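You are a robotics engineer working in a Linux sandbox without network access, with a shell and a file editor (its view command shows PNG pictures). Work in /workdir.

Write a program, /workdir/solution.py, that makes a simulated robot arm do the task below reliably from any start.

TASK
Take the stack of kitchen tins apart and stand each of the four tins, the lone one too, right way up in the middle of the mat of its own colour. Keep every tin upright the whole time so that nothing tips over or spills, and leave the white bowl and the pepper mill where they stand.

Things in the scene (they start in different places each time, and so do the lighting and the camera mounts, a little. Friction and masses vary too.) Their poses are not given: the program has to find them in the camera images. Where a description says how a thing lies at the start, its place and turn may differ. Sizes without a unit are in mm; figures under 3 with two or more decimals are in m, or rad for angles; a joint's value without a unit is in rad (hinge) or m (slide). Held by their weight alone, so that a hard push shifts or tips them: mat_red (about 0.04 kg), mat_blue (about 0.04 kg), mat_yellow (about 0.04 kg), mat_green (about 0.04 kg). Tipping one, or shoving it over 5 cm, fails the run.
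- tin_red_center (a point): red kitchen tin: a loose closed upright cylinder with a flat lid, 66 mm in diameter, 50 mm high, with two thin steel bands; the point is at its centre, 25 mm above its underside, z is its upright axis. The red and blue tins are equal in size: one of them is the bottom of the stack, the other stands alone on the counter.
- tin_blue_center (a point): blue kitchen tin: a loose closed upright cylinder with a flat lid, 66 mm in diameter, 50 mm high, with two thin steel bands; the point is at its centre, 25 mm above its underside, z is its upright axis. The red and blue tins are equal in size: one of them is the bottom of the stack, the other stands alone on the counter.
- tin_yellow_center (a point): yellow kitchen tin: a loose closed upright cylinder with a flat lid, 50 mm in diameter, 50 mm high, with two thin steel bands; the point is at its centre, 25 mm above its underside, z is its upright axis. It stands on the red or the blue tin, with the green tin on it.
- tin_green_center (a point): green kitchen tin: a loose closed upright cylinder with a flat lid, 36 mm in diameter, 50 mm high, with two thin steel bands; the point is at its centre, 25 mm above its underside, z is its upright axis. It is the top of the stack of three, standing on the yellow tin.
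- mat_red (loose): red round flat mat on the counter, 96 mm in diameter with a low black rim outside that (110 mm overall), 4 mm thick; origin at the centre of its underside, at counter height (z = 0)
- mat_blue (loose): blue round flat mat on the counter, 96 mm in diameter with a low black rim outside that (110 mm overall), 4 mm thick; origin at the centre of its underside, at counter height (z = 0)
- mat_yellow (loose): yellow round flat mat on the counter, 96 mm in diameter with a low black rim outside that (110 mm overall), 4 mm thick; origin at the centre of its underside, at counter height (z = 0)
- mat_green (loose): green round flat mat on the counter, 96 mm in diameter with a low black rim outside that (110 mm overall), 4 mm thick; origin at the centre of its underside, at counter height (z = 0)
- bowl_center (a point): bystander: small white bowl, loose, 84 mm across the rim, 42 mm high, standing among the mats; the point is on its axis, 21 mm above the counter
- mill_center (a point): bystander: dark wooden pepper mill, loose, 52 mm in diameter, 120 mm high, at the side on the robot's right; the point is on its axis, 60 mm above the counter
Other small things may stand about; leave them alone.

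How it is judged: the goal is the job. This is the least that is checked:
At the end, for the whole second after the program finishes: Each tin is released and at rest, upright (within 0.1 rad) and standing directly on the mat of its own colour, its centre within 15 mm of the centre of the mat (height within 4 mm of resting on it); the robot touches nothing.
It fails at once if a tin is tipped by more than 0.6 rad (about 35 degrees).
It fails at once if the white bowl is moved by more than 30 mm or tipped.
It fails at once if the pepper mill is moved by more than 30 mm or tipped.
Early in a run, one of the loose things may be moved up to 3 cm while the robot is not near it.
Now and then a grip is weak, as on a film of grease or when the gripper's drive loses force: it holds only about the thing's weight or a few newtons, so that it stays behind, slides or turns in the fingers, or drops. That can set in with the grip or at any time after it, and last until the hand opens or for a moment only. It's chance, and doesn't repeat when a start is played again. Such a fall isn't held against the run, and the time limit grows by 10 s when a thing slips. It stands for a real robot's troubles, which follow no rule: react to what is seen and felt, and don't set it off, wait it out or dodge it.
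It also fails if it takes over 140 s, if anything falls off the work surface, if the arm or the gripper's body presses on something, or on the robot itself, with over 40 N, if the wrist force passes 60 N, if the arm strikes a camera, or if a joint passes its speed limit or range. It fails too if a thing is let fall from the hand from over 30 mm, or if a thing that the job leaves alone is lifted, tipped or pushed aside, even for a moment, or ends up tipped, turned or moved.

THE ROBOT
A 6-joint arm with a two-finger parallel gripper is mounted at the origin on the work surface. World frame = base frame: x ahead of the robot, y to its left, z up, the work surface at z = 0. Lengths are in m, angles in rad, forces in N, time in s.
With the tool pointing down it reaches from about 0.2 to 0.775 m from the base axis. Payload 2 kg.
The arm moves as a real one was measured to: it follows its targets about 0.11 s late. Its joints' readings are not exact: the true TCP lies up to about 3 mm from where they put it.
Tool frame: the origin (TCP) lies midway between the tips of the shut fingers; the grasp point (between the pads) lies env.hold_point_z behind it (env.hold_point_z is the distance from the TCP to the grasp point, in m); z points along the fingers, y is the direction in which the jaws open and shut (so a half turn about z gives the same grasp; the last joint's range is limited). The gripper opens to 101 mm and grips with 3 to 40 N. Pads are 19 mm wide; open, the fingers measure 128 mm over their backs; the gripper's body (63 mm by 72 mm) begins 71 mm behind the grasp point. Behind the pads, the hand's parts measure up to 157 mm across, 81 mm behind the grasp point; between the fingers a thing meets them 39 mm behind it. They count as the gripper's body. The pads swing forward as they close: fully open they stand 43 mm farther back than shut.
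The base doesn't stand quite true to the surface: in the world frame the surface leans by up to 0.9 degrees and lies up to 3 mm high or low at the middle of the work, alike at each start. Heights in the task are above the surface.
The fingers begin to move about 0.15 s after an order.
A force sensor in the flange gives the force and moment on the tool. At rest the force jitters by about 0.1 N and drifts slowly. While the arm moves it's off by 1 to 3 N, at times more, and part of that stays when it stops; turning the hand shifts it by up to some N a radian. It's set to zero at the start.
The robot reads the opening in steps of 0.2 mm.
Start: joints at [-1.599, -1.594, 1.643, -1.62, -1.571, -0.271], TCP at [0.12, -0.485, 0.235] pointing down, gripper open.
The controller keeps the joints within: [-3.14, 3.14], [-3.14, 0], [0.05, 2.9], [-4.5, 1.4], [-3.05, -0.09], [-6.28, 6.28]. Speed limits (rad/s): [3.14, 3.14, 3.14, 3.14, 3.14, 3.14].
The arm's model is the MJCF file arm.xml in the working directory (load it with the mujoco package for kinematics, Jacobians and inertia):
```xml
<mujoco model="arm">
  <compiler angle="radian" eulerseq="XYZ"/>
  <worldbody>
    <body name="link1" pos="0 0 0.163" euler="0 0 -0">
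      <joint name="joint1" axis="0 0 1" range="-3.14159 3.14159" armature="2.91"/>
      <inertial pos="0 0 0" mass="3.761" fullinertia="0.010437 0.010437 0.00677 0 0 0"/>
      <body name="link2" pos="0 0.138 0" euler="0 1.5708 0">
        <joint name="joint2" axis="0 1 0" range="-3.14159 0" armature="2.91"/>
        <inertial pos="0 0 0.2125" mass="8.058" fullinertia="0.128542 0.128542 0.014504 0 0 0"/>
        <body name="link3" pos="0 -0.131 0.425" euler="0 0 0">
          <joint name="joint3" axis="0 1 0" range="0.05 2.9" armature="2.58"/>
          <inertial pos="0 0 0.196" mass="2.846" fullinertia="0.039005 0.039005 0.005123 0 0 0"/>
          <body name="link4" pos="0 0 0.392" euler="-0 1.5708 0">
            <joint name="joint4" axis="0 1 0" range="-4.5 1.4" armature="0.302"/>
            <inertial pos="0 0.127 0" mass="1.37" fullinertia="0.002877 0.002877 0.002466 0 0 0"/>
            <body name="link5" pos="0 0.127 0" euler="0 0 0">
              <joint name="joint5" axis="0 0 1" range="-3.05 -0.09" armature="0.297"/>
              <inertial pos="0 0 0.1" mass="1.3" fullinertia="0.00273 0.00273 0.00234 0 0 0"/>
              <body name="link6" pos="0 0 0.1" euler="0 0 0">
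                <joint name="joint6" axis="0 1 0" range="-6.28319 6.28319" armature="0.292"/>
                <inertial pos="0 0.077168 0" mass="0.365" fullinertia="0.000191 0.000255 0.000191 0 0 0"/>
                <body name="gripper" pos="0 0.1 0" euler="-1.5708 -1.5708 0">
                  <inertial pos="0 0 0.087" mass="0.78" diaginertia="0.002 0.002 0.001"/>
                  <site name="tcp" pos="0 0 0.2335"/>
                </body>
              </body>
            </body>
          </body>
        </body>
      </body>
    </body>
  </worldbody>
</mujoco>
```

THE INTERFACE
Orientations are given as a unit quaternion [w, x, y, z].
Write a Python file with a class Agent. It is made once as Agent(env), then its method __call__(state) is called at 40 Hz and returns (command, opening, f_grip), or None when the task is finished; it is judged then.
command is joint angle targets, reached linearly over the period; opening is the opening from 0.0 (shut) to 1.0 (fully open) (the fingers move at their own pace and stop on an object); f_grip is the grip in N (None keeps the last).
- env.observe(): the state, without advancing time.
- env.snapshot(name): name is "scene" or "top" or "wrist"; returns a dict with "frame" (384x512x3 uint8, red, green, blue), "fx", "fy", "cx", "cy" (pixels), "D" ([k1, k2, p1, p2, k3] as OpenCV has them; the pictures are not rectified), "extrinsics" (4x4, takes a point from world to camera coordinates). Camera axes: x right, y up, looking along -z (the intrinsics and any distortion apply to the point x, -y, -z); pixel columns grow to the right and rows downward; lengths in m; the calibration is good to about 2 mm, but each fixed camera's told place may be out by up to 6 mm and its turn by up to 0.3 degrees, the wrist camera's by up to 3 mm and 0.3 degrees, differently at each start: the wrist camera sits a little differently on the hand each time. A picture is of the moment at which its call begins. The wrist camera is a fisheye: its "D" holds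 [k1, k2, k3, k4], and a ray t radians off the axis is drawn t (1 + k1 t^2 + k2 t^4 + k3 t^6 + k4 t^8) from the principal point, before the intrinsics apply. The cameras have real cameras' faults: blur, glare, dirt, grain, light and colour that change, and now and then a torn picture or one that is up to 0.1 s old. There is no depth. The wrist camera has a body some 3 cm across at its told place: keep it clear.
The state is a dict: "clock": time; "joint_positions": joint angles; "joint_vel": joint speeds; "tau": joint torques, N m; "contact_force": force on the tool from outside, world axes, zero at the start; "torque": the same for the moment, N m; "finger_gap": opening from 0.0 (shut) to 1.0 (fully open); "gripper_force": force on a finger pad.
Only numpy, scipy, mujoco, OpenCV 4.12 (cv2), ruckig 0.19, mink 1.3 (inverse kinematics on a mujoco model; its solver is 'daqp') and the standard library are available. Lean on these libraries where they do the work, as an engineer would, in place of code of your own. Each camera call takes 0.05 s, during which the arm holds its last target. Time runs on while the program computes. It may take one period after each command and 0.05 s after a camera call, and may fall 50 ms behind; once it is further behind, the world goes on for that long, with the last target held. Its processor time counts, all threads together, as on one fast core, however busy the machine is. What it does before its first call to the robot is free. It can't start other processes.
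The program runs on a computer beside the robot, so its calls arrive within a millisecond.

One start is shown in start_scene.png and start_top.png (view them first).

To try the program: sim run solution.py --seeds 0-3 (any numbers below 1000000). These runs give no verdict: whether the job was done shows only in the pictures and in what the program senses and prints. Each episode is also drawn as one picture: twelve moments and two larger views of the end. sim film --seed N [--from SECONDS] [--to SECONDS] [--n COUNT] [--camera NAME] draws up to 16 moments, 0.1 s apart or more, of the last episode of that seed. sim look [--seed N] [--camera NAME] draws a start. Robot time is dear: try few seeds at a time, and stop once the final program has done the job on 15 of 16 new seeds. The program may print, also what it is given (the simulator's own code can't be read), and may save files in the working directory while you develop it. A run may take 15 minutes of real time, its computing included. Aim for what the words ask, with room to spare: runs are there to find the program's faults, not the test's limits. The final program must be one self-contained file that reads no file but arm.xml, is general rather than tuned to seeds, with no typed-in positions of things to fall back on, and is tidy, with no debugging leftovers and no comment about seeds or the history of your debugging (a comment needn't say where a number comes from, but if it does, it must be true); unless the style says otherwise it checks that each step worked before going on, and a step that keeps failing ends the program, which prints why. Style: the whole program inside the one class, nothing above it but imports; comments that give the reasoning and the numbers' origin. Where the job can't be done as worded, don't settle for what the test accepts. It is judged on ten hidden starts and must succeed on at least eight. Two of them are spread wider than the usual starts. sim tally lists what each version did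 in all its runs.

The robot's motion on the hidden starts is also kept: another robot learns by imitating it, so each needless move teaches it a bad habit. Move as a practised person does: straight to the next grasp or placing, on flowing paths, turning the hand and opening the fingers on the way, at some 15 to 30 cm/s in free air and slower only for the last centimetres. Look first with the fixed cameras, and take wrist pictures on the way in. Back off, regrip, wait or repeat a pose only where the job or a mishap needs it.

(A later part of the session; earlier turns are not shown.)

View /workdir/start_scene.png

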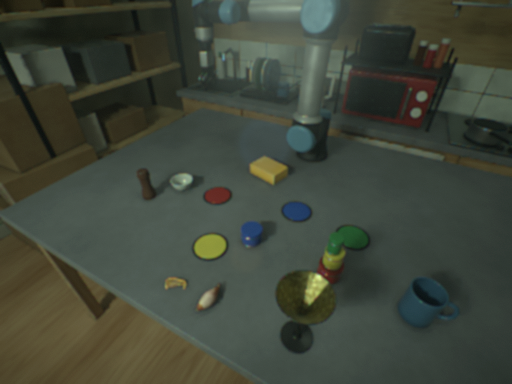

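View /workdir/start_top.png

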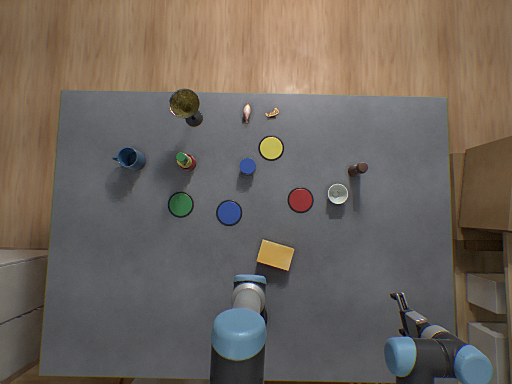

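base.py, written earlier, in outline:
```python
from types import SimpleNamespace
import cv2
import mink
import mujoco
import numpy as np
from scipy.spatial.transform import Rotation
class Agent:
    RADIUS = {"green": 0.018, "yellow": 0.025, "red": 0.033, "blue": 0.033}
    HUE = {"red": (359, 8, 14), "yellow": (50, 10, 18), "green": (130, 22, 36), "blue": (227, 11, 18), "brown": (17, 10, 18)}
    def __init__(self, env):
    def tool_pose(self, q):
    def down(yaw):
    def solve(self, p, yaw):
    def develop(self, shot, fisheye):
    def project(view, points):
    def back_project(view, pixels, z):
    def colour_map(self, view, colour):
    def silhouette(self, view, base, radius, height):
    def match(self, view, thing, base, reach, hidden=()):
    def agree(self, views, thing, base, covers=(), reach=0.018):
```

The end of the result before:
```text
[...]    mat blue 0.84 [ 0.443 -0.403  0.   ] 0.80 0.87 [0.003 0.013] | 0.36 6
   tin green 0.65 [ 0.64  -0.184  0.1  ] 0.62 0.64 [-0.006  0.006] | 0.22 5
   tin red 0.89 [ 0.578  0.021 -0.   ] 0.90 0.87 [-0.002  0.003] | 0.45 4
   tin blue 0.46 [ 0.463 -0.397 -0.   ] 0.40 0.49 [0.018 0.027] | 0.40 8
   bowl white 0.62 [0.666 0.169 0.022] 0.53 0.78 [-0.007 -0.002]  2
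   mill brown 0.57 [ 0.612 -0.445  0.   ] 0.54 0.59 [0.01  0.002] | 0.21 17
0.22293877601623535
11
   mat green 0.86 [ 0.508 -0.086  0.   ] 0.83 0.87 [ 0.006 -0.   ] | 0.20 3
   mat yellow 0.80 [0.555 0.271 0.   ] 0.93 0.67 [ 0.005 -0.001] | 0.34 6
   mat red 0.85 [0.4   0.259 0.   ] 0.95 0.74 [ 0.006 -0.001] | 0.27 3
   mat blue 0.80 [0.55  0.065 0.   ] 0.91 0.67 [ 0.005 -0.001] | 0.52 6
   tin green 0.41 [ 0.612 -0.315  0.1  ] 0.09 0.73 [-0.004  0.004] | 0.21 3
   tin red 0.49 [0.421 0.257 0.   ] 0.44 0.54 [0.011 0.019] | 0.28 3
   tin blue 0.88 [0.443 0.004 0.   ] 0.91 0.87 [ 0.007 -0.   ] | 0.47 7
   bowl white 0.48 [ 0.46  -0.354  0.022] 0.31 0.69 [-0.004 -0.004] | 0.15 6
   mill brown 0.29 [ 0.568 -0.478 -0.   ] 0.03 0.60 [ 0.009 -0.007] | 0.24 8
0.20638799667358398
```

```bash
cd /workdir; cat > probe_tail.py <<'E'

import pickle
Base=Agent
class Agent(Base):
    def __init__(s,env):
        super().__init__(env); s.g=s.run(); s.log=[]; s.pics=[]; s.op=1.0
    def __call__(s,st):
        s.st=st
        try: next(s.g)
        except StopIteration:
            pickle.dump((s.log,s.pics),open('data/probe.pkl','wb')); return None
        q=s.solve(s.p,s.yaw); s.log.append((st,s.p.copy(),s.op,s.env.observe()['clock'])); return q,s.op,15
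    def pic(s,tag):
        st=s.env.observe(); s.pics.append((tag,st,s.env.snapshot('wrist')))
    def go(s,p,yaw=None,pics=None,v=.17):
        p0,y0=s.p.copy(),s.yaw; p=np.array(p); yaw=y0 if yaw is None else yaw
        T=max(.5,np.linalg.norm(p-p0)/v,abs(yaw-y0)); t0=s.st['clock']; k=0
        while True:
            k+=1
            if pics and k%8==0: s.pic(pics)
            u=min(1,(s.env.observe()['clock']+.025-t0)/T); w=u*u*(3-2*u)
            s.p=p0+(p-p0)*w; s.yaw=y0+(yaw-y0)*w; yield
            if u>=1: return
    def wait(s,n):
        for _ in range(n): yield
    def touch(s):
        yield from s.wait(8); f0=s.st['contact_force'][2]
        while s.st['contact_force'][2]-f0<4 and s.p[2]>-.05:
            s.p[2]-=.0004; yield
        print('touch',s.tool_pose(s.st['joint_positions'])[:3,3].round(4),s.st['finger_gap'],s.st['clock'])
    def run(s):
        q=s.st['joint_positions']; s.ik.update(q); T=s.tool_pose(q); s.p=T[:3,3].copy(); s.yaw=np.arctan2(T[1,0],T[0,0])
        s.op=.6
        yield from s.go([.53,.093,.24],0,'go')
        yield from s.go([.53,.093,.17],0,'stack',.1); yield from s.wait(10); s.pic('stack_s')
        s.op=.87
        yield from s.go([.399,-.17,.17],0,'go')
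        yield from s.go([.399,-.17,.05],0,'lone',.1); yield from s.wait(10); s.pic('lone_s')
        yield from s.go([.399,-.17,.008]); s.op=0; yield from s.wait(35); s.pic('grip')
        yield from s.go([.399,-.17,.06]); yield from s.wait(10); s.pic('held')
        yield from s.go([.42,.24,.06]); yield from s.go([.547,.207,.06],0,'mat'); yield from s.wait(10); s.pic('mat_s')
        yield from s.go([.547,.207,.025]); yield from s.touch(); s.op=.85; yield from s.wait(20); s.pic('rel')
        yield from s.go([.547,.207,.09]); yield from s.wait(8); s.pic('after')
        s.op=0
        for x,y in [(.33,.3),(.33,-.3),(.7,-.22),(.68,.1)]:
            yield from s.go([x,y,.06],-.8); yield from s.go([x,y,.014]); yield from s.touch()
            if x==.7:
                for o,z in [(.36,.006),(.5,.003),(.66,-.003),(.87,-.012)]:
                    yield from s.go([x,y,s.p[2]+.006]); s.op=o; yield from s.wait(16); s.pic('gap'); yield from s.touch()
            yield from s.go([x,y,.06]); s.op=0
E
cat base.py probe_tail.py > probe.py; sim run probe.py --seeds 2
python -c "
import pickle,numpy as np,cv2
L,P=pickle.load(open('data/probe.pkl','rb'));print([(i,p[0]) for i,p in enumerate(P)])
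"
```

```text
seed 2: ran (44.03 s)
  peaks (forces smoothed over 0.04 s; joint_speed as a share of its limit): {'wrist_N': 40.44, 'joint_speed': 0.37}
  printed:
    touch [0.5469 0.207  0.0142] 0.6489087301587301 15.525
    touch [ 3.3e-01  3.0e-01 -3.0e-04] 0.0 19.825
    touch [ 0.33   -0.3    -0.0031] 0.0 25.75
    touch [ 0.7001 -0.22   -0.0018] 0.0 30.3
    touch [ 0.7    -0.22   -0.0059] 0.3598214285714285 32.1
    touch [ 0.7    -0.22   -0.0094] 0.49975198412698413 33.85
    touch [ 0.7    -0.22   -0.0151] 0.659672619047619 35.725
    touch [ 0.7    -0.22   -0.0279] 0.8703373015873016 38.05
    touch [ 6.801e-01  1.001e-01 -5.000e-04] -0.0 42.225
seed 2 drawn, picture: /workdir/pics/film_13_2.png
1 run
[(0, 'go'), (1, 'go'), (2, 'go'), (3, 'go'), (4, 'go'), (5, 'go'), (6, 'go'), (7, 'go'), (8, 'go'), (9, 'go'), (10, 'go'), (11, 'go'), (12, 'go'), (13, 'go'), (14, 'go'), (15, 'go'), (16, 'stack'), (17, 'stack'), (18, 'stack'), (19, 'stack_s'), (20, 'go'), (21, 'go'), (22, 'go'), (23, 'go'), (24, 'go'), (25, 'go'), (26, 'go'), (27, 'lone'), (28, 'lone'), (29, 'lone'), (30, 'lone'), (31, 'lone'), (32, 'lone_s'), (33, 'grip'), (34, 'held'), (35, 'mat'), (36, 'mat'), (37, 'mat'), (38, 'mat_s'), (39, 'rel'), (40, 'after'), (41, 'gap'), (42, 'gap'), (43, 'gap'), (44, 'gap')]
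```

```bash
cd /workdir; python -c "
import pickle,numpy as np,cv2
from base import *
np.set_printoptions(precision=4,suppress=True,linewidth=200)
L,P=pickle.load(open('data/probe.pkl','rb'))
T=[P[i][2]['frame'][...,::-1] for i in [13,15,19,26,29,32,33,34,38,39,40,41]]
cv2.imwrite('m.png',np.vstack([np.hstack(T[i:i+3]) for i in range(0,12,3)]))
A=Agent(None);pp=None
for st,p,op,c in L:
  x=A.tool_pose(st['joint_positions'])[:3,3];t=st['clock']
  if 1.9<t<2.5 or P[33][1]['clock']-1<t<P[33][1]['clock']+.8 or 15.3<t<16.1 or 19.7<t<20.1: print('%.3f'%t,p,x,'%.3f'%st['joint_vel'][0],st['contact_force'].round(1),op,'%.3f %.1f'%(st['finger_gap'],st['gripper_force']))
"
```

View /workdir/m.png

```text
1.925 [ 0.3126 -0.2138  0.2373] [ 0.2864 -0.2514  0.2371] 0.653 [-1.8  0.4  0.3] 0.6 0.600 0.0
2.000 [ 0.3163 -0.2086  0.2374] [ 0.2964 -0.2372  0.2372] 0.421 [-0.1  4.1 -0.4] 0.6 0.600 0.0
2.025 [ 0.32   -0.2034  0.2374] [ 0.299  -0.2335  0.2373] 0.582 [-3.7 -1.8 -0.3] 0.6 0.600 0.0
2.050 [ 0.3237 -0.1982  0.2375] [ 0.3027 -0.2284  0.2372] 0.731 [-0.2 -1.3  0.1] 0.6 0.600 0.0
2.075 [ 0.3274 -0.193   0.2375] [ 0.3069 -0.2225  0.2373] 0.765 [ 1.1  0.7 -1.5] 0.6 0.600 0.0
2.100 [ 0.331  -0.1878  0.2376] [ 0.3111 -0.2166  0.2373] 0.756 [ 1.1  1.5 -0.9] 0.6 0.600 0.0
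2.125 [ 0.3347 -0.1826  0.2376] [ 0.3152 -0.2109  0.2374] 0.743 [-0.1  2.  -0.5] 0.6 0.600 0.0
2.150 [ 0.3384 -0.1774  0.2377] [ 0.3192 -0.2053  0.2374] 0.724 [-0.1  1.  -0.5] 0.6 0.600 0.0
2.175 [ 0.3494 -0.1618  0.2378] [ 0.323  -0.1998  0.2375] 0.717 [ 0.4  2.8 -0.3] 0.6 0.600 0.0
2.250 [ 0.3531 -0.1567  0.2378] [ 0.3331 -0.1854  0.2376] 0.451 [0.1 2.5 0.3] 0.6 0.600 0.0
2.275 [ 0.3567 -0.1515  0.2379] [ 0.3357 -0.1816  0.2377] 0.616 [-1.8 -3.   0. ] 0.6 0.600 0.0
2.300 [ 0.3604 -0.1464  0.2379] [ 0.3394 -0.1765  0.2377] 0.758 [ 0.7 -0.  -0.1] 0.6 0.600 0.0
2.325 [ 0.364  -0.1413  0.238 ] [ 0.3436 -0.1707  0.2377] 0.788 [ 0.4  1.7 -0.9] 0.6 0.600 0.0
2.350 [ 0.3676 -0.1362  0.238 ] [ 0.3478 -0.1648  0.2378] 0.776 [0.5 2.6 0.2] 0.6 0.600 0.0
2.375 [ 0.3712 -0.1311  0.2381] [ 0.3519 -0.159   0.2379] 0.754 [-1.   1.8  0. ] 0.6 0.600 0.0
2.400 [ 0.3748 -0.126   0.2381] [ 0.3558 -0.1535  0.2379] 0.732 [-1.4  2.3  0.4] 0.6 0.600 0.0
2.425 [ 0.3855 -0.1109  0.2382] [ 0.3597 -0.1481  0.238 ] 0.712 [-0.7  3.2  0.7] 0.6 0.600 0.0
8.875 [ 0.399  -0.17    0.0106] [ 0.3991 -0.1701  0.0234] 0.002 [-0.2  2.1 -0.4] 0.87 0.870 0.0
8.900 [ 0.399  -0.17    0.0092] [ 0.399  -0.17    0.0206] 0.002 [-0.1  2.9  0.1] 0.87 0.870 0.0
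8.925 [ 0.399  -0.17    0.0083] [ 0.399 -0.17   0.018] -0.001 [-0.7  2.8 -0.6] 0.87 0.870 0.0
8.950 [ 0.399 -0.17   0.008] [ 0.399  -0.17    0.0156] 0.002 [-1.3  2.6 -0.9] 0.87 0.870 0.0
8.975 [ 0.399 -0.17   0.008] [ 0.3989 -0.1699  0.0135] 0.001 [-0.3  2.2 -0.3] 0 0.870 0.0
9.000 [ 0.399 -0.17   0.008] [ 0.3989 -0.1699  0.0117] -0.001 [-1.5  2.6 -0.3] 0 0.870 0.0
9.025 [ 0.399 -0.17   0.008] [ 0.3988 -0.1699  0.0104] -0.001 [-1.2  1.9 -0.7] 0 0.870 0.0
9.050 [ 0.399 -0.17   0.008] [ 0.3988 -0.1699  0.0095] -0.002 [-0.6  2.1 -0.2] 0 0.870 0.0
9.075 [ 0.399 -0.17   0.008] [ 0.3989 -0.1699  0.009 ] -0.001 [-1.   2.6 -0.1] 0 0.870 0.0
9.100 [ 0.399 -0.17   0.008] [ 0.3989 -0.1699  0.0086] 0.001 [-0.7  2.7  0. ] 0 0.870 0.0
9.125 [ 0.399 -0.17   0.008] [ 0.3989 -0.1699  0.0083] -0.001 [-0.3  2.3  0. ] 0 0.870 0.0
9.150 [ 0.399 -0.17   0.008] [ 0.3989 -0.1699  0.0082] 0.001 [-0.2  2.1 -0.4] 0 0.850 0.0
9.175 [ 0.399 -0.17   0.008] [ 0.3989 -0.17    0.0081] 0.000 [-0.5  2.4 -0.2] 0 0.823 0.0
9.200 [ 0.399 -0.17   0.008] [ 0.399  -0.17    0.0081] -0.001 [-0.6  2.5 -0.1] 0 0.792 0.0
9.225 [ 0.399 -0.17   0.008] [ 0.399 -0.17   0.008] -0.003 [-0.3  2.3 -0.5] 0 0.760 0.0
9.250 [ 0.399 -0.17   0.008] [ 0.399 -0.17   0.008] -0.001 [-0.4  2.3 -0.3] 0 0.727 0.0
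9.275 [ 0.399 -0.17   0.008] [ 0.399 -0.17   0.008] -0.001 [-0.3  2.2 -0.3] 0 0.695 0.0
9.300 [ 0.399 -0.17   0.008] [ 0.399  -0.1701  0.0081] 0.005 [-0.4  1.5  0.2] 0 0.663 0.0
9.325 [ 0.399 -0.17   0.008] [ 0.3991 -0.1701  0.0081] 0.003 [-0.1  1.9  6.9] 0 0.650 15.6
9.350 [ 0.399 -0.17   0.008] [ 0.3992 -0.1702  0.0082] 0.000 [-1.   2.7  3.7] 0 0.650 15.6
9.375 [ 0.399 -0.17   0.008] [ 0.3992 -0.1702  0.0082] -0.000 [-1.1  2.4  4.1] 0 0.650 15.6
9.400 [ 0.399 -0.17   0.008] [ 0.3992 -0.1701  0.0082] 0.001 [-1.1  2.5  4.2] 0 0.650 15.6
9.425 [ 0.399 -0.17   0.008] [ 0.3992 -0.1701  0.0082] 0.000 [-1.2  2.4  4.2] 0 0.650 15.6
9.450 [ 0.399 -0.17   0.008] [ 0.3992 -0.1702  0.0082] -0.000 [-1.3  2.6  3.9] 0 0.650 15.6
9.475 [ 0.399 -0.17   0.008] [ 0.3991 -0.1701  0.0082] -0.001 [-1.1  2.4  4.1] 0 0.650 15.6
9.500 [ 0.399 -0.17   0.008] [ 0.3992 -0.1701  0.0082] 0.001 [-0.9  2.6  4.1] 0 0.650 15.6
9.525 [ 0.399 -0.17   0.008] [ 0.3992 -0.1702  0.0082] -0.001 [-1.3  2.3  4.2] 0 0.650 15.6
9.550 [ 0.399 -0.17   0.008] [ 0.3992 -0.1702  0.0082] 0.003 [-1.2  2.6  4.2] 0 0.650 15.6
9.575 [ 0.399 -0.17   0.008] [ 0.3992 -0.1702  0.0082] -0.001 [-1.2  2.4  4.1] 0 0.650 15.6
9.600 [ 0.399 -0.17   0.008] [ 0.3992 -0.1702  0.0082] 0.001 [-1.1  2.4  4.1] 0 0.650 15.6
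9.625 [ 0.399 -0.17   0.008] [ 0.3992 -0.1702  0.0082] 0.000 [-1.3  2.3  4.3] 0 0.650 15.6
9.650 [ 0.399 -0.17   0.008] [ 0.3992 -0.1701  0.0082] 0.003 [-1.2  2.4  4.1] 0 0.650 15.6
9.675 [ 0.399 -0.17   0.008] [ 0.3992 -0.1701  0.0082] -0.002 [-1.3  2.7  4.2] 0 0.650 15.6
9.700 [ 0.399 -0.17   0.008] [ 0.3992 -0.1701  0.0082] 0.001 [-1.2  2.5  4.1] 0 0.650 15.6
9.725 [ 0.399 -0.17   0.008] [ 0.3992 -0.1701  0.0082] 0.003 [-1.2  2.3  3.9] 0 0.650 15.6
9.750 [ 0.399 -0.17   0.008] [ 0.3992 -0.1702  0.0082] -0.005 [-1.2  2.4  4.4] 0 0.650 15.6
9.775 [ 0.399 -0.17   0.008] [ 0.3992 -0.1701  0.0082] -0.000 [-1.   2.4  4.1] 0 0.650 15.6
9.800 [ 0.399 -0.17   0.008] [ 0.3992 -0.1701  0.0082] -0.001 [-1.   2.4  4.2] 0 0.650 15.6
9.825 [ 0.399 -0.17   0.008] [ 0.3991 -0.1701  0.0082] 0.000 [-1.1  2.5  4.2] 0 0.650 15.6
9.850 [ 0.399  -0.17    0.0112] [ 0.3992 -0.1701  0.0082] -0.003 [-1.2  2.3  4.2] 0 0.650 15.6
9.925 [ 0.399  -0.17    0.0134] [ 0.3991 -0.1701  0.0082] -0.002 [-1.1  2.4  4.1] 0 0.650 15.6
9.950 [ 0.399  -0.17    0.0161] [ 0.3991 -0.1701  0.0084] -0.002 [-0.2  1.9 -2.7] 0 0.649 18.4
9.975 [ 0.399  -0.17    0.0192] [ 0.3988 -0.1699  0.0089] -0.001 [-0.3  1.8 -2.5] 0 0.649 18.5
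10.000 [ 0.399  -0.17    0.0227] [ 0.3987 -0.1698  0.01  ] 0.000 [-1.2  2.7 -2.3] 0 0.649 18.5
10.025 [ 0.399  -0.17    0.0263] [ 0.3987 -0.1697  0.0117] -0.002 [-1.   3.7 -2.2] 0 0.649 18.5
10.050 [ 0.399  -0.17    0.0301] [ 0.3987 -0.1697  0.0139] 0.000 [-0.3  2.7 -2.1] 0 0.649 18.5
10.075 [ 0.399 -0.17   0.034] [ 0.3987 -0.1697  0.0165] 0.003 [-0.5  2.  -2.8] 0 0.649 18.5
10.100 [ 0.399  -0.17    0.0379] [ 0.3987 -0.1698  0.0194] 0.003 [ 0.1  1.9 -3.3] 0 0.649 18.5
10.125 [ 0.399  -0.17    0.0417] [ 0.3987 -0.1698  0.0226] -0.002 [-0.2  1.8 -2.9] 0 0.649 18.5
10.150 [ 0.399  -0.17    0.0453] [ 0.3988 -0.1698  0.0261] -0.001 [-1.   2.5 -3. ] 0 0.649 18.5
10.175 [ 0.399  -0.17    0.0488] [ 0.3988 -0.1699  0.0297] 0.000 [-0.5  2.5 -2.2] 0 0.649 18.5
10.200 [ 0.399  -0.17    0.0519] [ 0.3989 -0.1699  0.0334] 0.000 [-1.2  1.5 -2.2] 0 0.649 18.5
10.225 [ 0.399  -0.17    0.0546] [ 0.3989 -0.1699  0.0371] 0.002 [-0.7  1.7 -1.9] 0 0.649 18.5
10.250 [ 0.399  -0.17    0.0568] [ 0.399  -0.17    0.0407] -0.003 [-0.6  1.  -1.7] 0 0.649 18.5
10.275 [ 0.399  -0.17    0.0585] [ 0.399  -0.17    0.0442] 0.001 [-0.3  1.9 -2. ] 0 0.649 18.5
10.300 [ 0.399  -0.17    0.0596] [ 0.3991 -0.17    0.0475] -0.001 [ 0.4  1.9 -2.3] 0 0.649 18.5
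10.325 [ 0.399 -0.17   0.06 ] [ 0.3991 -0.1701  0.0505] 0.001 [ 0.3  1.6 -2.2] 0 0.649 18.5
10.350 [ 0.399 -0.17   0.06 ] [ 0.3991 -0.1701  0.0531] 0.002 [-0.6  2.4 -1.6] 0 0.649 18.5
10.375 [ 0.399 -0.17   0.06 ] [ 0.3992 -0.1701  0.0552] 0.001 [-1.3  2.1 -0.9] 0 0.649 18.5
10.400 [ 0.399 -0.17   0.06 ] [ 0.3992 -0.1701  0.0569] 0.000 [-1.1  2.5 -1.2] 0 0.649 18.5
10.425 [ 0.399 -0.17   0.06 ] [ 0.3992 -0.1701  0.058 ] -0.000 [-0.7  2.3 -1.4] 0 0.649 18.5
10.450 [ 0.399 -0.17   0.06 ] [ 0.3992 -0.1701  0.0588] -0.002 [-0.5  2.5 -1.7] 0 0.649 18.5
10.475 [ 0.399 -0.17   0.06 ] [ 0.3991 -0.1701  0.0592] -0.001 [-0.8  2.4 -2.4] 0 0.649 18.5
10.500 [ 0.399 -0.17   0.06 ] [ 0.3991 -0.17    0.0595] -0.002 [-0.8  2.5 -2.1] 0 0.649 18.5
10.525 [ 0.399 -0.17   0.06 ] [ 0.399  -0.17    0.0596] -0.000 [-0.7  2.6 -2.5] 0 0.649 18.5
10.550 [ 0.399 -0.17   0.06 ] [ 0.399  -0.17    0.0597] -0.000 [-0.6  2.6 -2.4] 0 0.649 18.5
10.575 [ 0.399 -0.17   0.06 ] [ 0.3989 -0.1699  0.0598] -0.000 [-0.5  2.4 -2.4] 0 0.649 18.5
10.600 [ 0.3991 -0.1688  0.06  ] [ 0.3989 -0.1699  0.0598] -0.002 [-0.8  2.4 -2.3] 0 0.649 18.5
15.325 [0.547  0.207  0.0154] [0.5468 0.207  0.0173] -0.002 [-0.7  3.1 -1.3] 0 0.649 18.5
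15.350 [0.547 0.207 0.015] [0.5468 0.207  0.0169] -0.000 [-0.8  3.  -1.6] 0 0.649 18.5
15.375 [0.547  0.207  0.0146] [0.5468 0.207  0.0165] -0.000 [-0.6  3.2 -1.5] 0 0.649 18.5
15.400 [0.547  0.207  0.0142] [0.5468 0.207  0.0161] -0.002 [-0.3  2.6 -1.2] 0 0.649 18.5
15.425 [0.547  0.207  0.0138] [0.5468 0.207  0.0157] -0.002 [-0.1  2.8 -1.4] 0 0.649 18.5
15.450 [0.547  0.207  0.0134] [0.5468 0.207  0.0153] -0.000 [-0.3  2.5 -1. ] 0 0.649 18.5
15.475 [0.547 0.207 0.013] [0.5468 0.207  0.0149] 0.001 [-0.9  2.4 -0.8] 0 0.649 18.5
15.500 [0.547  0.207  0.0126] [0.5468 0.207  0.0145] -0.000 [-0.8  3.1 -1.2] 0 0.649 18.5
15.525 [0.547  0.207  0.0126] [0.5469 0.207  0.0142] -0.001 [-3.4  1.3 10.2] 0.85 0.649 19.4
15.550 [0.547  0.207  0.0126] [0.5472 0.207  0.0141] 0.000 [-3.8  1.7 13.8] 0.85 0.649 19.7
15.575 [0.547  0.207  0.0126] [0.5474 0.2071 0.014 ] 0.003 [-4.7  1.6 17. ] 0.85 0.649 19.9
15.600 [0.547  0.207  0.0126] [0.5476 0.2071 0.014 ] 0.001 [-5.1  1.3 18.4] 0.85 0.649 20.1
15.625 [0.547  0.207  0.0126] [0.5477 0.2071 0.014 ] -0.002 [-4.9  1.3 19.2] 0.85 0.649 20.1
15.650 [0.547  0.207  0.0126] [0.5477 0.2072 0.014 ] -0.000 [-4.9  1.5 19.2] 0.85 0.649 20.1
15.675 [0.547  0.207  0.0126] [0.5478 0.2072 0.014 ] 0.002 [-4.9  1.6 19.4] 0.85 0.649 20.1
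15.700 [0.547  0.207  0.0126] [0.5477 0.2071 0.0137] -0.001 [-0.6  2.7  0.6] 0.85 0.670 0.0
15.725 [0.547  0.207  0.0126] [0.5473 0.2071 0.0132] -0.000 [-0.7  2.5  0.4] 0.85 0.700 0.0
15.750 [0.547  0.207  0.0126] [0.5471 0.207  0.0129] 0.001 [-1.2  2.8  0.4] 0.85 0.730 0.0
15.775 [0.547  0.207  0.0126] [0.547  0.207  0.0128] -0.001 [-0.7  2.8  0.3] 0.85 0.763 0.0
15.800 [0.547  0.207  0.0126] [0.547  0.207  0.0127] -0.000 [-0.8  2.9  0.6] 0.85 0.793 0.0
15.825 [0.547  0.207  0.0126] [0.547  0.207  0.0127] -0.001 [-0.7  2.8  0.3] 0.85 0.823 0.0
15.850 [0.547  0.207  0.0126] [0.547  0.207  0.0126] -0.004 [-0.9  2.8  0.6] 0.85 0.844 0.0
15.875 [0.547  0.207  0.0126] [0.547  0.207  0.0126] -0.004 [-1.1  2.8  0.2] 0.85 0.849 0.0
15.900 [0.547  0.207  0.0126] [0.547  0.207  0.0126] -0.001 [-0.7  3.   0.1] 0.85 0.850 0.0
15.925 [0.547  0.207  0.0126] [0.547  0.207  0.0126] -0.001 [-0.8  2.6  0.3] 0.85 0.850 0.0
15.950 [0.547  0.207  0.0126] [0.547  0.207  0.0126] 0.000 [-0.8  2.7  0.1] 0.85 0.850 0.0
15.975 [0.547  0.207  0.0126] [0.547  0.207  0.0126] 0.000 [-0.9  2.8  0. ] 0.85 0.850 0.0
16.000 [0.547  0.207  0.0126] [0.547  0.207  0.0126] 0.001 [-1.   2.9  0. ] 0.85 0.850 0.0
16.025 [0.547  0.207  0.0173] [0.547  0.207  0.0126] 0.002 [-0.9  2.7  0.3] 0.85 0.850 0.0
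19.725 [ 0.33    0.3    -0.0008] [0.33   0.3    0.0013] 0.000 [0.1 0.4 0.4] 0 -0.000 0.0
19.750 [ 0.33    0.3    -0.0012] [0.33   0.3    0.0009] -0.001 [0.1 0.9 0.3] 0 -0.000 0.0
19.775 [ 0.33    0.3    -0.0016] [0.33   0.3    0.0005] -0.000 [0.6 0.8 0.4] 0 -0.000 0.0
19.800 [ 0.33   0.3   -0.002] [0.33   0.3    0.0001] 0.002 [0.3 1.  0.5] 0 -0.000 0.0
19.825 [ 0.33    0.3    -0.0016] [ 0.33    0.3    -0.0003] 0.000 [-0.7  0.5  7.7] 0 0.000 4.7
19.850 [ 0.33    0.3    -0.0003] [ 0.3302  0.3001 -0.0005] 0.004 [-9.7 -4.1 28.4] 0 0.000 14.1
19.875 [0.33   0.3    0.0018] [ 0.3302  0.3001 -0.0005] 0.004 [-13.1  -5.5  36.2] 0 0.002 18.1
19.900 [0.33   0.3    0.0044] [ 0.3302  0.3002 -0.0005] 0.001 [-11.   -4.5  28. ] 0 0.002 14.0
19.925 [0.33   0.3    0.0077] [ 0.3301  0.3001 -0.0003] -0.003 [-2.8 -0.7  5. ] 0 0.000 2.9
19.950 [0.33   0.3    0.0114] [0.3299 0.3    0.0002] -0.006 [ 0.8  1.2 -1.8] 0 0.000 0.0
19.975 [0.33   0.3    0.0155] [0.3298 0.2999 0.0013] 0.000 [ 0.1  0.5 -1.4] 0 -0.000 0.0
20.000 [0.33   0.3    0.0198] [0.3297 0.2999 0.0031] -0.003 [-0.2 -0.1 -1.3] 0 -0.000 0.0
20.025 [0.33   0.3    0.0244] [0.3297 0.2998 0.0055] -0.000 [-0.   0.9 -0.6] 0 -0.000 0.0
20.050 [0.33  0.3   0.029] [0.3297 0.2999 0.0084] -0.001 [-0.1  0.9 -0.5] 0 -0.000 0.0
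20.075 [0.33   0.3    0.0336] [0.3298 0.2999 0.0118] -0.000 [-0.   0.4 -0.4] 0 -0.000 0.0
```

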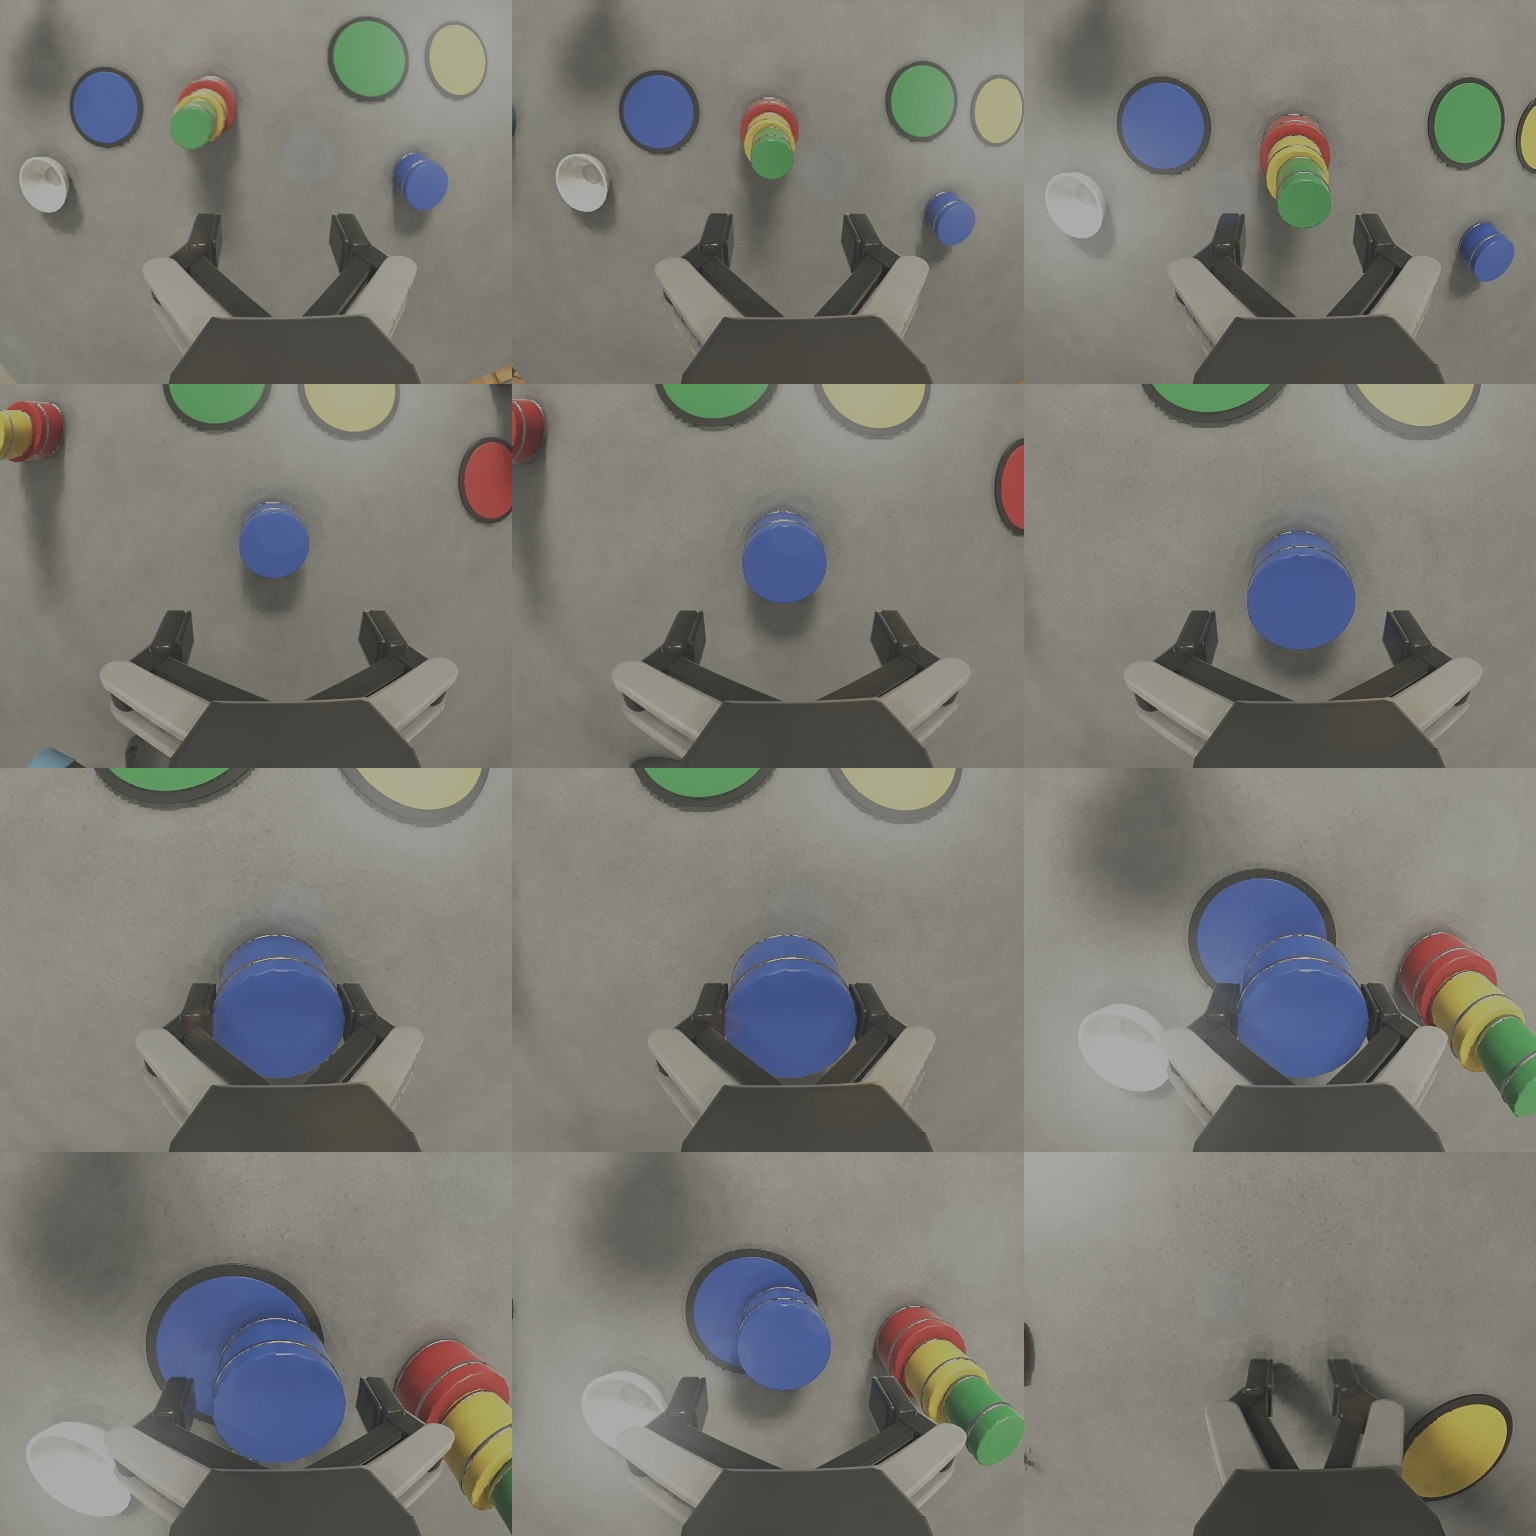

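```bash
cd /workdir; cat > t3.py <<'E'
from base import *
from scipy.optimize import least_squares
import pickle,time
np.set_printoptions(precision=1,suppress=True,linewidth=200)
A=Agent(None);N=SimpleNamespace
L,P=pickle.load(open('data/probe.pkl','rb'))
def fit(view,thing,base):
    a=np.linspace(0,2*np.pi,60,endpoint=False);out=np.column_stack([np.cos(a),np.sin(a),0*a])
    rim=out*thing.radius+[0,0,thing.height]
    if thing.height>.01:
        k=((base+rim-view.origin)*out).sum(1)>0;rim,out=rim[k],out[k]
    px=A.project(view,base+rim);t=A.project(view,base+rim+1e-4*np.cross([0,0,1],out))-px
    n=t[:,::-1]*[1,-1];n/=np.linalg.norm(n,axis=1)[:,None];n*=np.sign(((A.project(view,base+rim+1e-3*out)-px)*n).sum(1))[:,None]
    st=np.arange(-6,6.1,.5)
    m=A.colour_map(view,thing.colour)*view.hsv[1]*view.hsv[2]
    pr=cv2.remap(m,np.float32(px[:,None]+n[:,None]*st[:,None]),None,cv2.INTER_LINEAR)
    fall=np.maximum(pr[:,:-2]-pr[:,2:],0)**3+1e-12
    e=(fall@st[1:-1])/fall.sum(1)
    ok=pr[:,-3:].mean(1)<.4*pr[:,:3].mean(1)
    E=(px+n*e[:,None])[ok];n=n[ok];rim=rim[ok]
    if ok.sum()<8:return None
    r=least_squares(lambda b:((A.project(view,b+rim)-E)*n).sum(1),base,loss='soft_l1',f_scale=.5,x_scale=.001)
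    return r.x*1000,ok.mean().round(2),np.median(abs(r.fun)).round(2)
for th,b,I in [(N(colour='green',radius=.018,height=.05),[.53,.093,.1],range(10,21)),(N(colour='blue',radius=.033,height=.05),[.399,-.17,0],list(range(5,15))+list(range(22,33))),(N(colour='green',radius=.048,height=.004),[.561,-.112,0],range(6,25))]:
  for i in I:
    t=time.time();v=A.develop(P[i][2],True);s,p=A.match(v,th,np.array(b),.045);print(i,'%.2f'%s,p*1000,fit(v,th,p),'%.3f'%(time.time()-t))
v=A.develop(P[32][2],True);th=N(colour='blue',radius=.033,height=.05);b=fit(v,th,A.match(v,th,np.array([.399,-.17,0]),.03)[1])[0]/1000
a=np.linspace(-.6,.6,20)
for z in np.arange(-4,54,2):
  px=A.project(v,b+np.column_stack([.033*np.cos(a),.033*np.sin(a),0*a+z/1000]));print(z,cv2.remap(v.hsv[1],np.float32(px[None]),None,1).mean().round(2),end='; ')
T=[cv2.resize(P[i][2]['frame'][y:y+190,x:x+190,::-1],None,fx=3,fy=3,interpolation=cv2.INTER_CUBIC) for i,x,y in[(32,180,110),(40,160,80),(38,322,160)]]
cv2.imwrite('m.png',np.hstack(T))
E
python t3.py
```

View /workdir/m.png

```text
10 0.59 [527.1  90.1 100. ] (array([531. , 115. ,  67.5]), np.float64(1.0), np.float64(0.08)) 0.028
11 0.67 [526.1  91.2 100. ] (array([526.5,  98.9,  82.1]), np.float64(1.0), np.float64(0.19)) 0.014
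12 0.69 [526.   89.2 100. ] (array([525. ,  97.4,  79.4]), np.float64(1.0), np.float64(0.05)) 0.012
13 0.71 [525.9  90.1 100. ] (array([523.5,  93.5,  80.1]), np.float64(1.0), np.float64(0.06)) 0.012
14 0.75 [525.1  89.  100. ] (array([521.9,  90.6,  79.5]), np.float64(1.0), np.float64(0.05)) 0.013
15 0.76 [526.2  88.6 100. ] (array([521.2,  88.8,  80.2]), np.float64(1.0), np.float64(0.05)) 0.011
16 0.75 [527.2  88.5 100. ] (array([521.7,  87.8,  82.7]), np.float64(1.0), np.float64(0.06)) 0.012
17 0.76 [525.7  88.  100. ] (array([520.8,  87.6,  82.6]), np.float64(1.0), np.float64(0.07)) 0.013
18 0.78 [527.7  88.6 100. ] (array([522. ,  87.8,  87.3]), np.float64(1.0), np.float64(0.09)) 0.013
19 0.78 [527.  88. 100.] (array([522.1,  87.7,  87.7]), np.float64(1.0), np.float64(0.09)) 0.012
20 0.79 [527.   88.1 100. ] (array([522.2,  87.9,  87.7]), np.float64(1.0), np.float64(0.08)) 0.013
5 0.84 [ 391.9 -169.2    0. ] (array([ 397.4, -159.8,  -17.3]), np.float64(1.0), np.float64(0.05)) 0.012
6 0.85 [ 392.3 -169.9    0. ] (array([ 395.7, -163.4,  -13.9]), np.float64(1.0), np.float64(0.08)) 0.011
7 0.87 [ 393.9 -168.     0. ] (array([ 395. , -165.8,  -11.5]), np.float64(1.0), np.float64(0.09)) 0.012
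8 0.91 [ 393.9 -168.7    0. ] (array([ 394.7, -168.4,   -6.7]), np.float64(1.0), np.float64(0.12)) 0.012
9 0.95 [ 395.4 -169.2    0. ] (array([ 394.6, -168.6,   -8.7]), np.float64(1.0), np.float64(0.19)) 0.011
10 0.93 [ 395.7 -168.6    0. ] (array([ 394. , -169.9,  -10.1]), np.float64(1.0), np.float64(0.11)) 0.012
11 0.92 [ 395.3 -169.1    0. ] (array([ 393.4, -171.2,  -10.3]), np.float64(1.0), np.float64(0.13)) 0.012
12 0.91 [ 396.3 -169.8    0. ] (array([ 393.5, -172. ,   -9.5]), np.float64(1.0), np.float64(0.1)) 0.011
13 0.91 [ 397.7 -168.5    0. ] (array([ 392.9, -173.4,  -10.2]), np.float64(1.0), np.float64(0.07)) 0.011
14 0.90 [ 397.6 -168.5    0. ] (array([ 392.2, -174.8,  -11.1]), np.float64(1.0), np.float64(0.07)) 0.012
22 0.90 [ 397.7 -168.9    0. ] (array([ 392.6, -174. ,   -9.7]), np.float64(1.0), np.float64(0.04)) 0.011
23 0.77 [ 396.5 -170.4    0. ] (array([ 385.7, -181.5,  -22.9]), np.float64(0.64), np.float64(0.11)) 0.013
24 0.92 [ 395.6 -170.3    0. ] (array([ 393.5, -172. ,   -7.1]), np.float64(1.0), np.float64(0.08)) 0.011
25 0.94 [ 394.8 -171.2    0. ] (array([ 393.2, -172.1,   -7.1]), np.float64(1.0), np.float64(0.08)) 0.012
26 0.94 [ 394.9 -172.     0. ] (array([ 392.7, -172.1,   -7.8]), np.float64(1.0), np.float64(0.1)) 0.013
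27 0.94 [ 394.9 -172.     0. ] (array([ 392.5, -172. ,   -8.3]), np.float64(1.0), np.float64(0.08)) 0.012
28 0.94 [ 394.2 -171.9    0. ] (array([ 392.2, -171.9,   -8.3]), np.float64(1.0), np.float64(0.1)) 0.012
29 0.94 [ 394.6 -171.7    0. ] (array([ 392. , -171.9,   -7.9]), np.float64(1.0), np.float64(0.11)) 0.012
30 0.93 [ 395.1 -171.5   -0. ] (array([ 391.8, -171.9,   -7.1]), np.float64(1.0), np.float64(0.12)) 0.013
31 0.90 [ 396.8 -171.4   -0. ] (array([ 391.7, -171.8,   -9.1]), np.float64(1.0), np.float64(0.13)) 0.014
32 0.92 [ 395.4 -170.7   -0. ] (array([ 391.9, -171.9,   -6.7]), np.float64(1.0), np.float64(0.12)) 0.014
6 0.74 [ 555.4 -110.2    0. ] (array([ 565.7, -101.1,  -18.3]), np.float64(1.0), np.float64(0.14)) 0.011
7 0.77 [ 556.9 -109.8    0. ] (array([ 563.6, -103.9,  -15.1]), np.float64(1.0), np.float64(0.19)) 0.010
8 0.81 [ 556.9 -110.4    0. ] (array([ 562. , -106.5,  -12.9]), np.float64(1.0), np.float64(0.21)) 0.010
9 0.71 [ 557.4 -108.2    0. ] (array([ 559.5, -110. ,   -2.7]), np.float64(0.67), np.float64(0.16)) 0.011
10 0.60 [ 555.8 -108.2    0. ] (array([ 560. , -110.3,   -3.5]), np.float64(0.6), np.float64(0.14)) 0.011
11 0.69 [ 557.8 -109.7    0. ] (array([ 560.6, -111.1,   -8.4]), np.float64(0.68), np.float64(0.14)) 0.012
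12 0.89 [ 560.  -110.5    0. ] (array([ 560. , -112.7,   -9. ]), np.float64(1.0), np.float64(0.15)) 0.011
13 0.88 [ 559.7 -111.9    0. ] (array([ 559.8, -114.3,   -9.1]), np.float64(1.0), np.float64(0.15)) 0.012
14 0.87 [ 559.7 -112.     0. ] (array([ 559.2, -116.3,  -10.8]), np.float64(1.0), np.float64(0.09)) 0.011
15 0.87 [ 559.7 -112.1    0. ] (array([ 558.6, -117.9,  -12.1]), np.float64(1.0), np.float64(0.08)) 0.010
16 0.76 [ 559.6 -112.2    0. ] (array([ 557.4, -120.7,  -15.7]), np.float64(1.0), np.float64(0.09)) 0.010
17 0.72 [ 559.7 -112.2    0. ] (array([ 557.4, -120.5,  -14.7]), np.float64(1.0), np.float64(0.09)) 0.011
18 0.95 [ 559.9 -113.6    0. ] (array([ 558.9, -115.8,   -5.3]), np.float64(1.0), np.float64(0.05)) 0.011
19 0.95 [ 559.9 -113.6    0. ] (array([ 558.8, -116.3,   -5.7]), np.float64(1.0), np.float64(0.07)) 0.010
20 0.94 [ 558.8 -113.8    0. ] (array([ 558.7, -116.2,   -5.1]), np.float64(1.0), np.float64(0.08)) 0.010
21 0.76 [ 558.9 -113.6    0. ] (array([ 557.4, -119.5,  -11.3]), np.float64(1.0), np.float64(0.11)) 0.011
22 0.92 [ 558.  -114.6    0. ] (array([ 557.6, -117.6,   -8.1]), np.float64(1.0), np.float64(0.16)) 0.011
23 0.93 [ 557.1 -115.3    0. ] (array([ 557.3, -117.2,   -7.5]), np.float64(1.0), np.float64(0.22)) 0.010
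24 0.83 [ 555.9 -116.     0. ] (array([ 557.1, -116.5,   -6.1]), np.float64(0.77), np.float64(0.12)) 0.011
-4 0.11; -2 0.14; 0 0.18; 2 0.24; 4 0.31; 6 0.37; 8 0.41; 10 0.44; 12 0.45; 14 0.46; 16 0.46; 18 0.46; 20 0.47; 22 0.47; 24 0.47; 26 0.46; 28 0.45; 30 0.42; 32 0.38; 34 0.33; 36 0.3; 38 0.33; 40 0.38; 42 0.43; 44 0.46; 46 0.48; 48 0.49; 50 0.49; 52 0.5;
```

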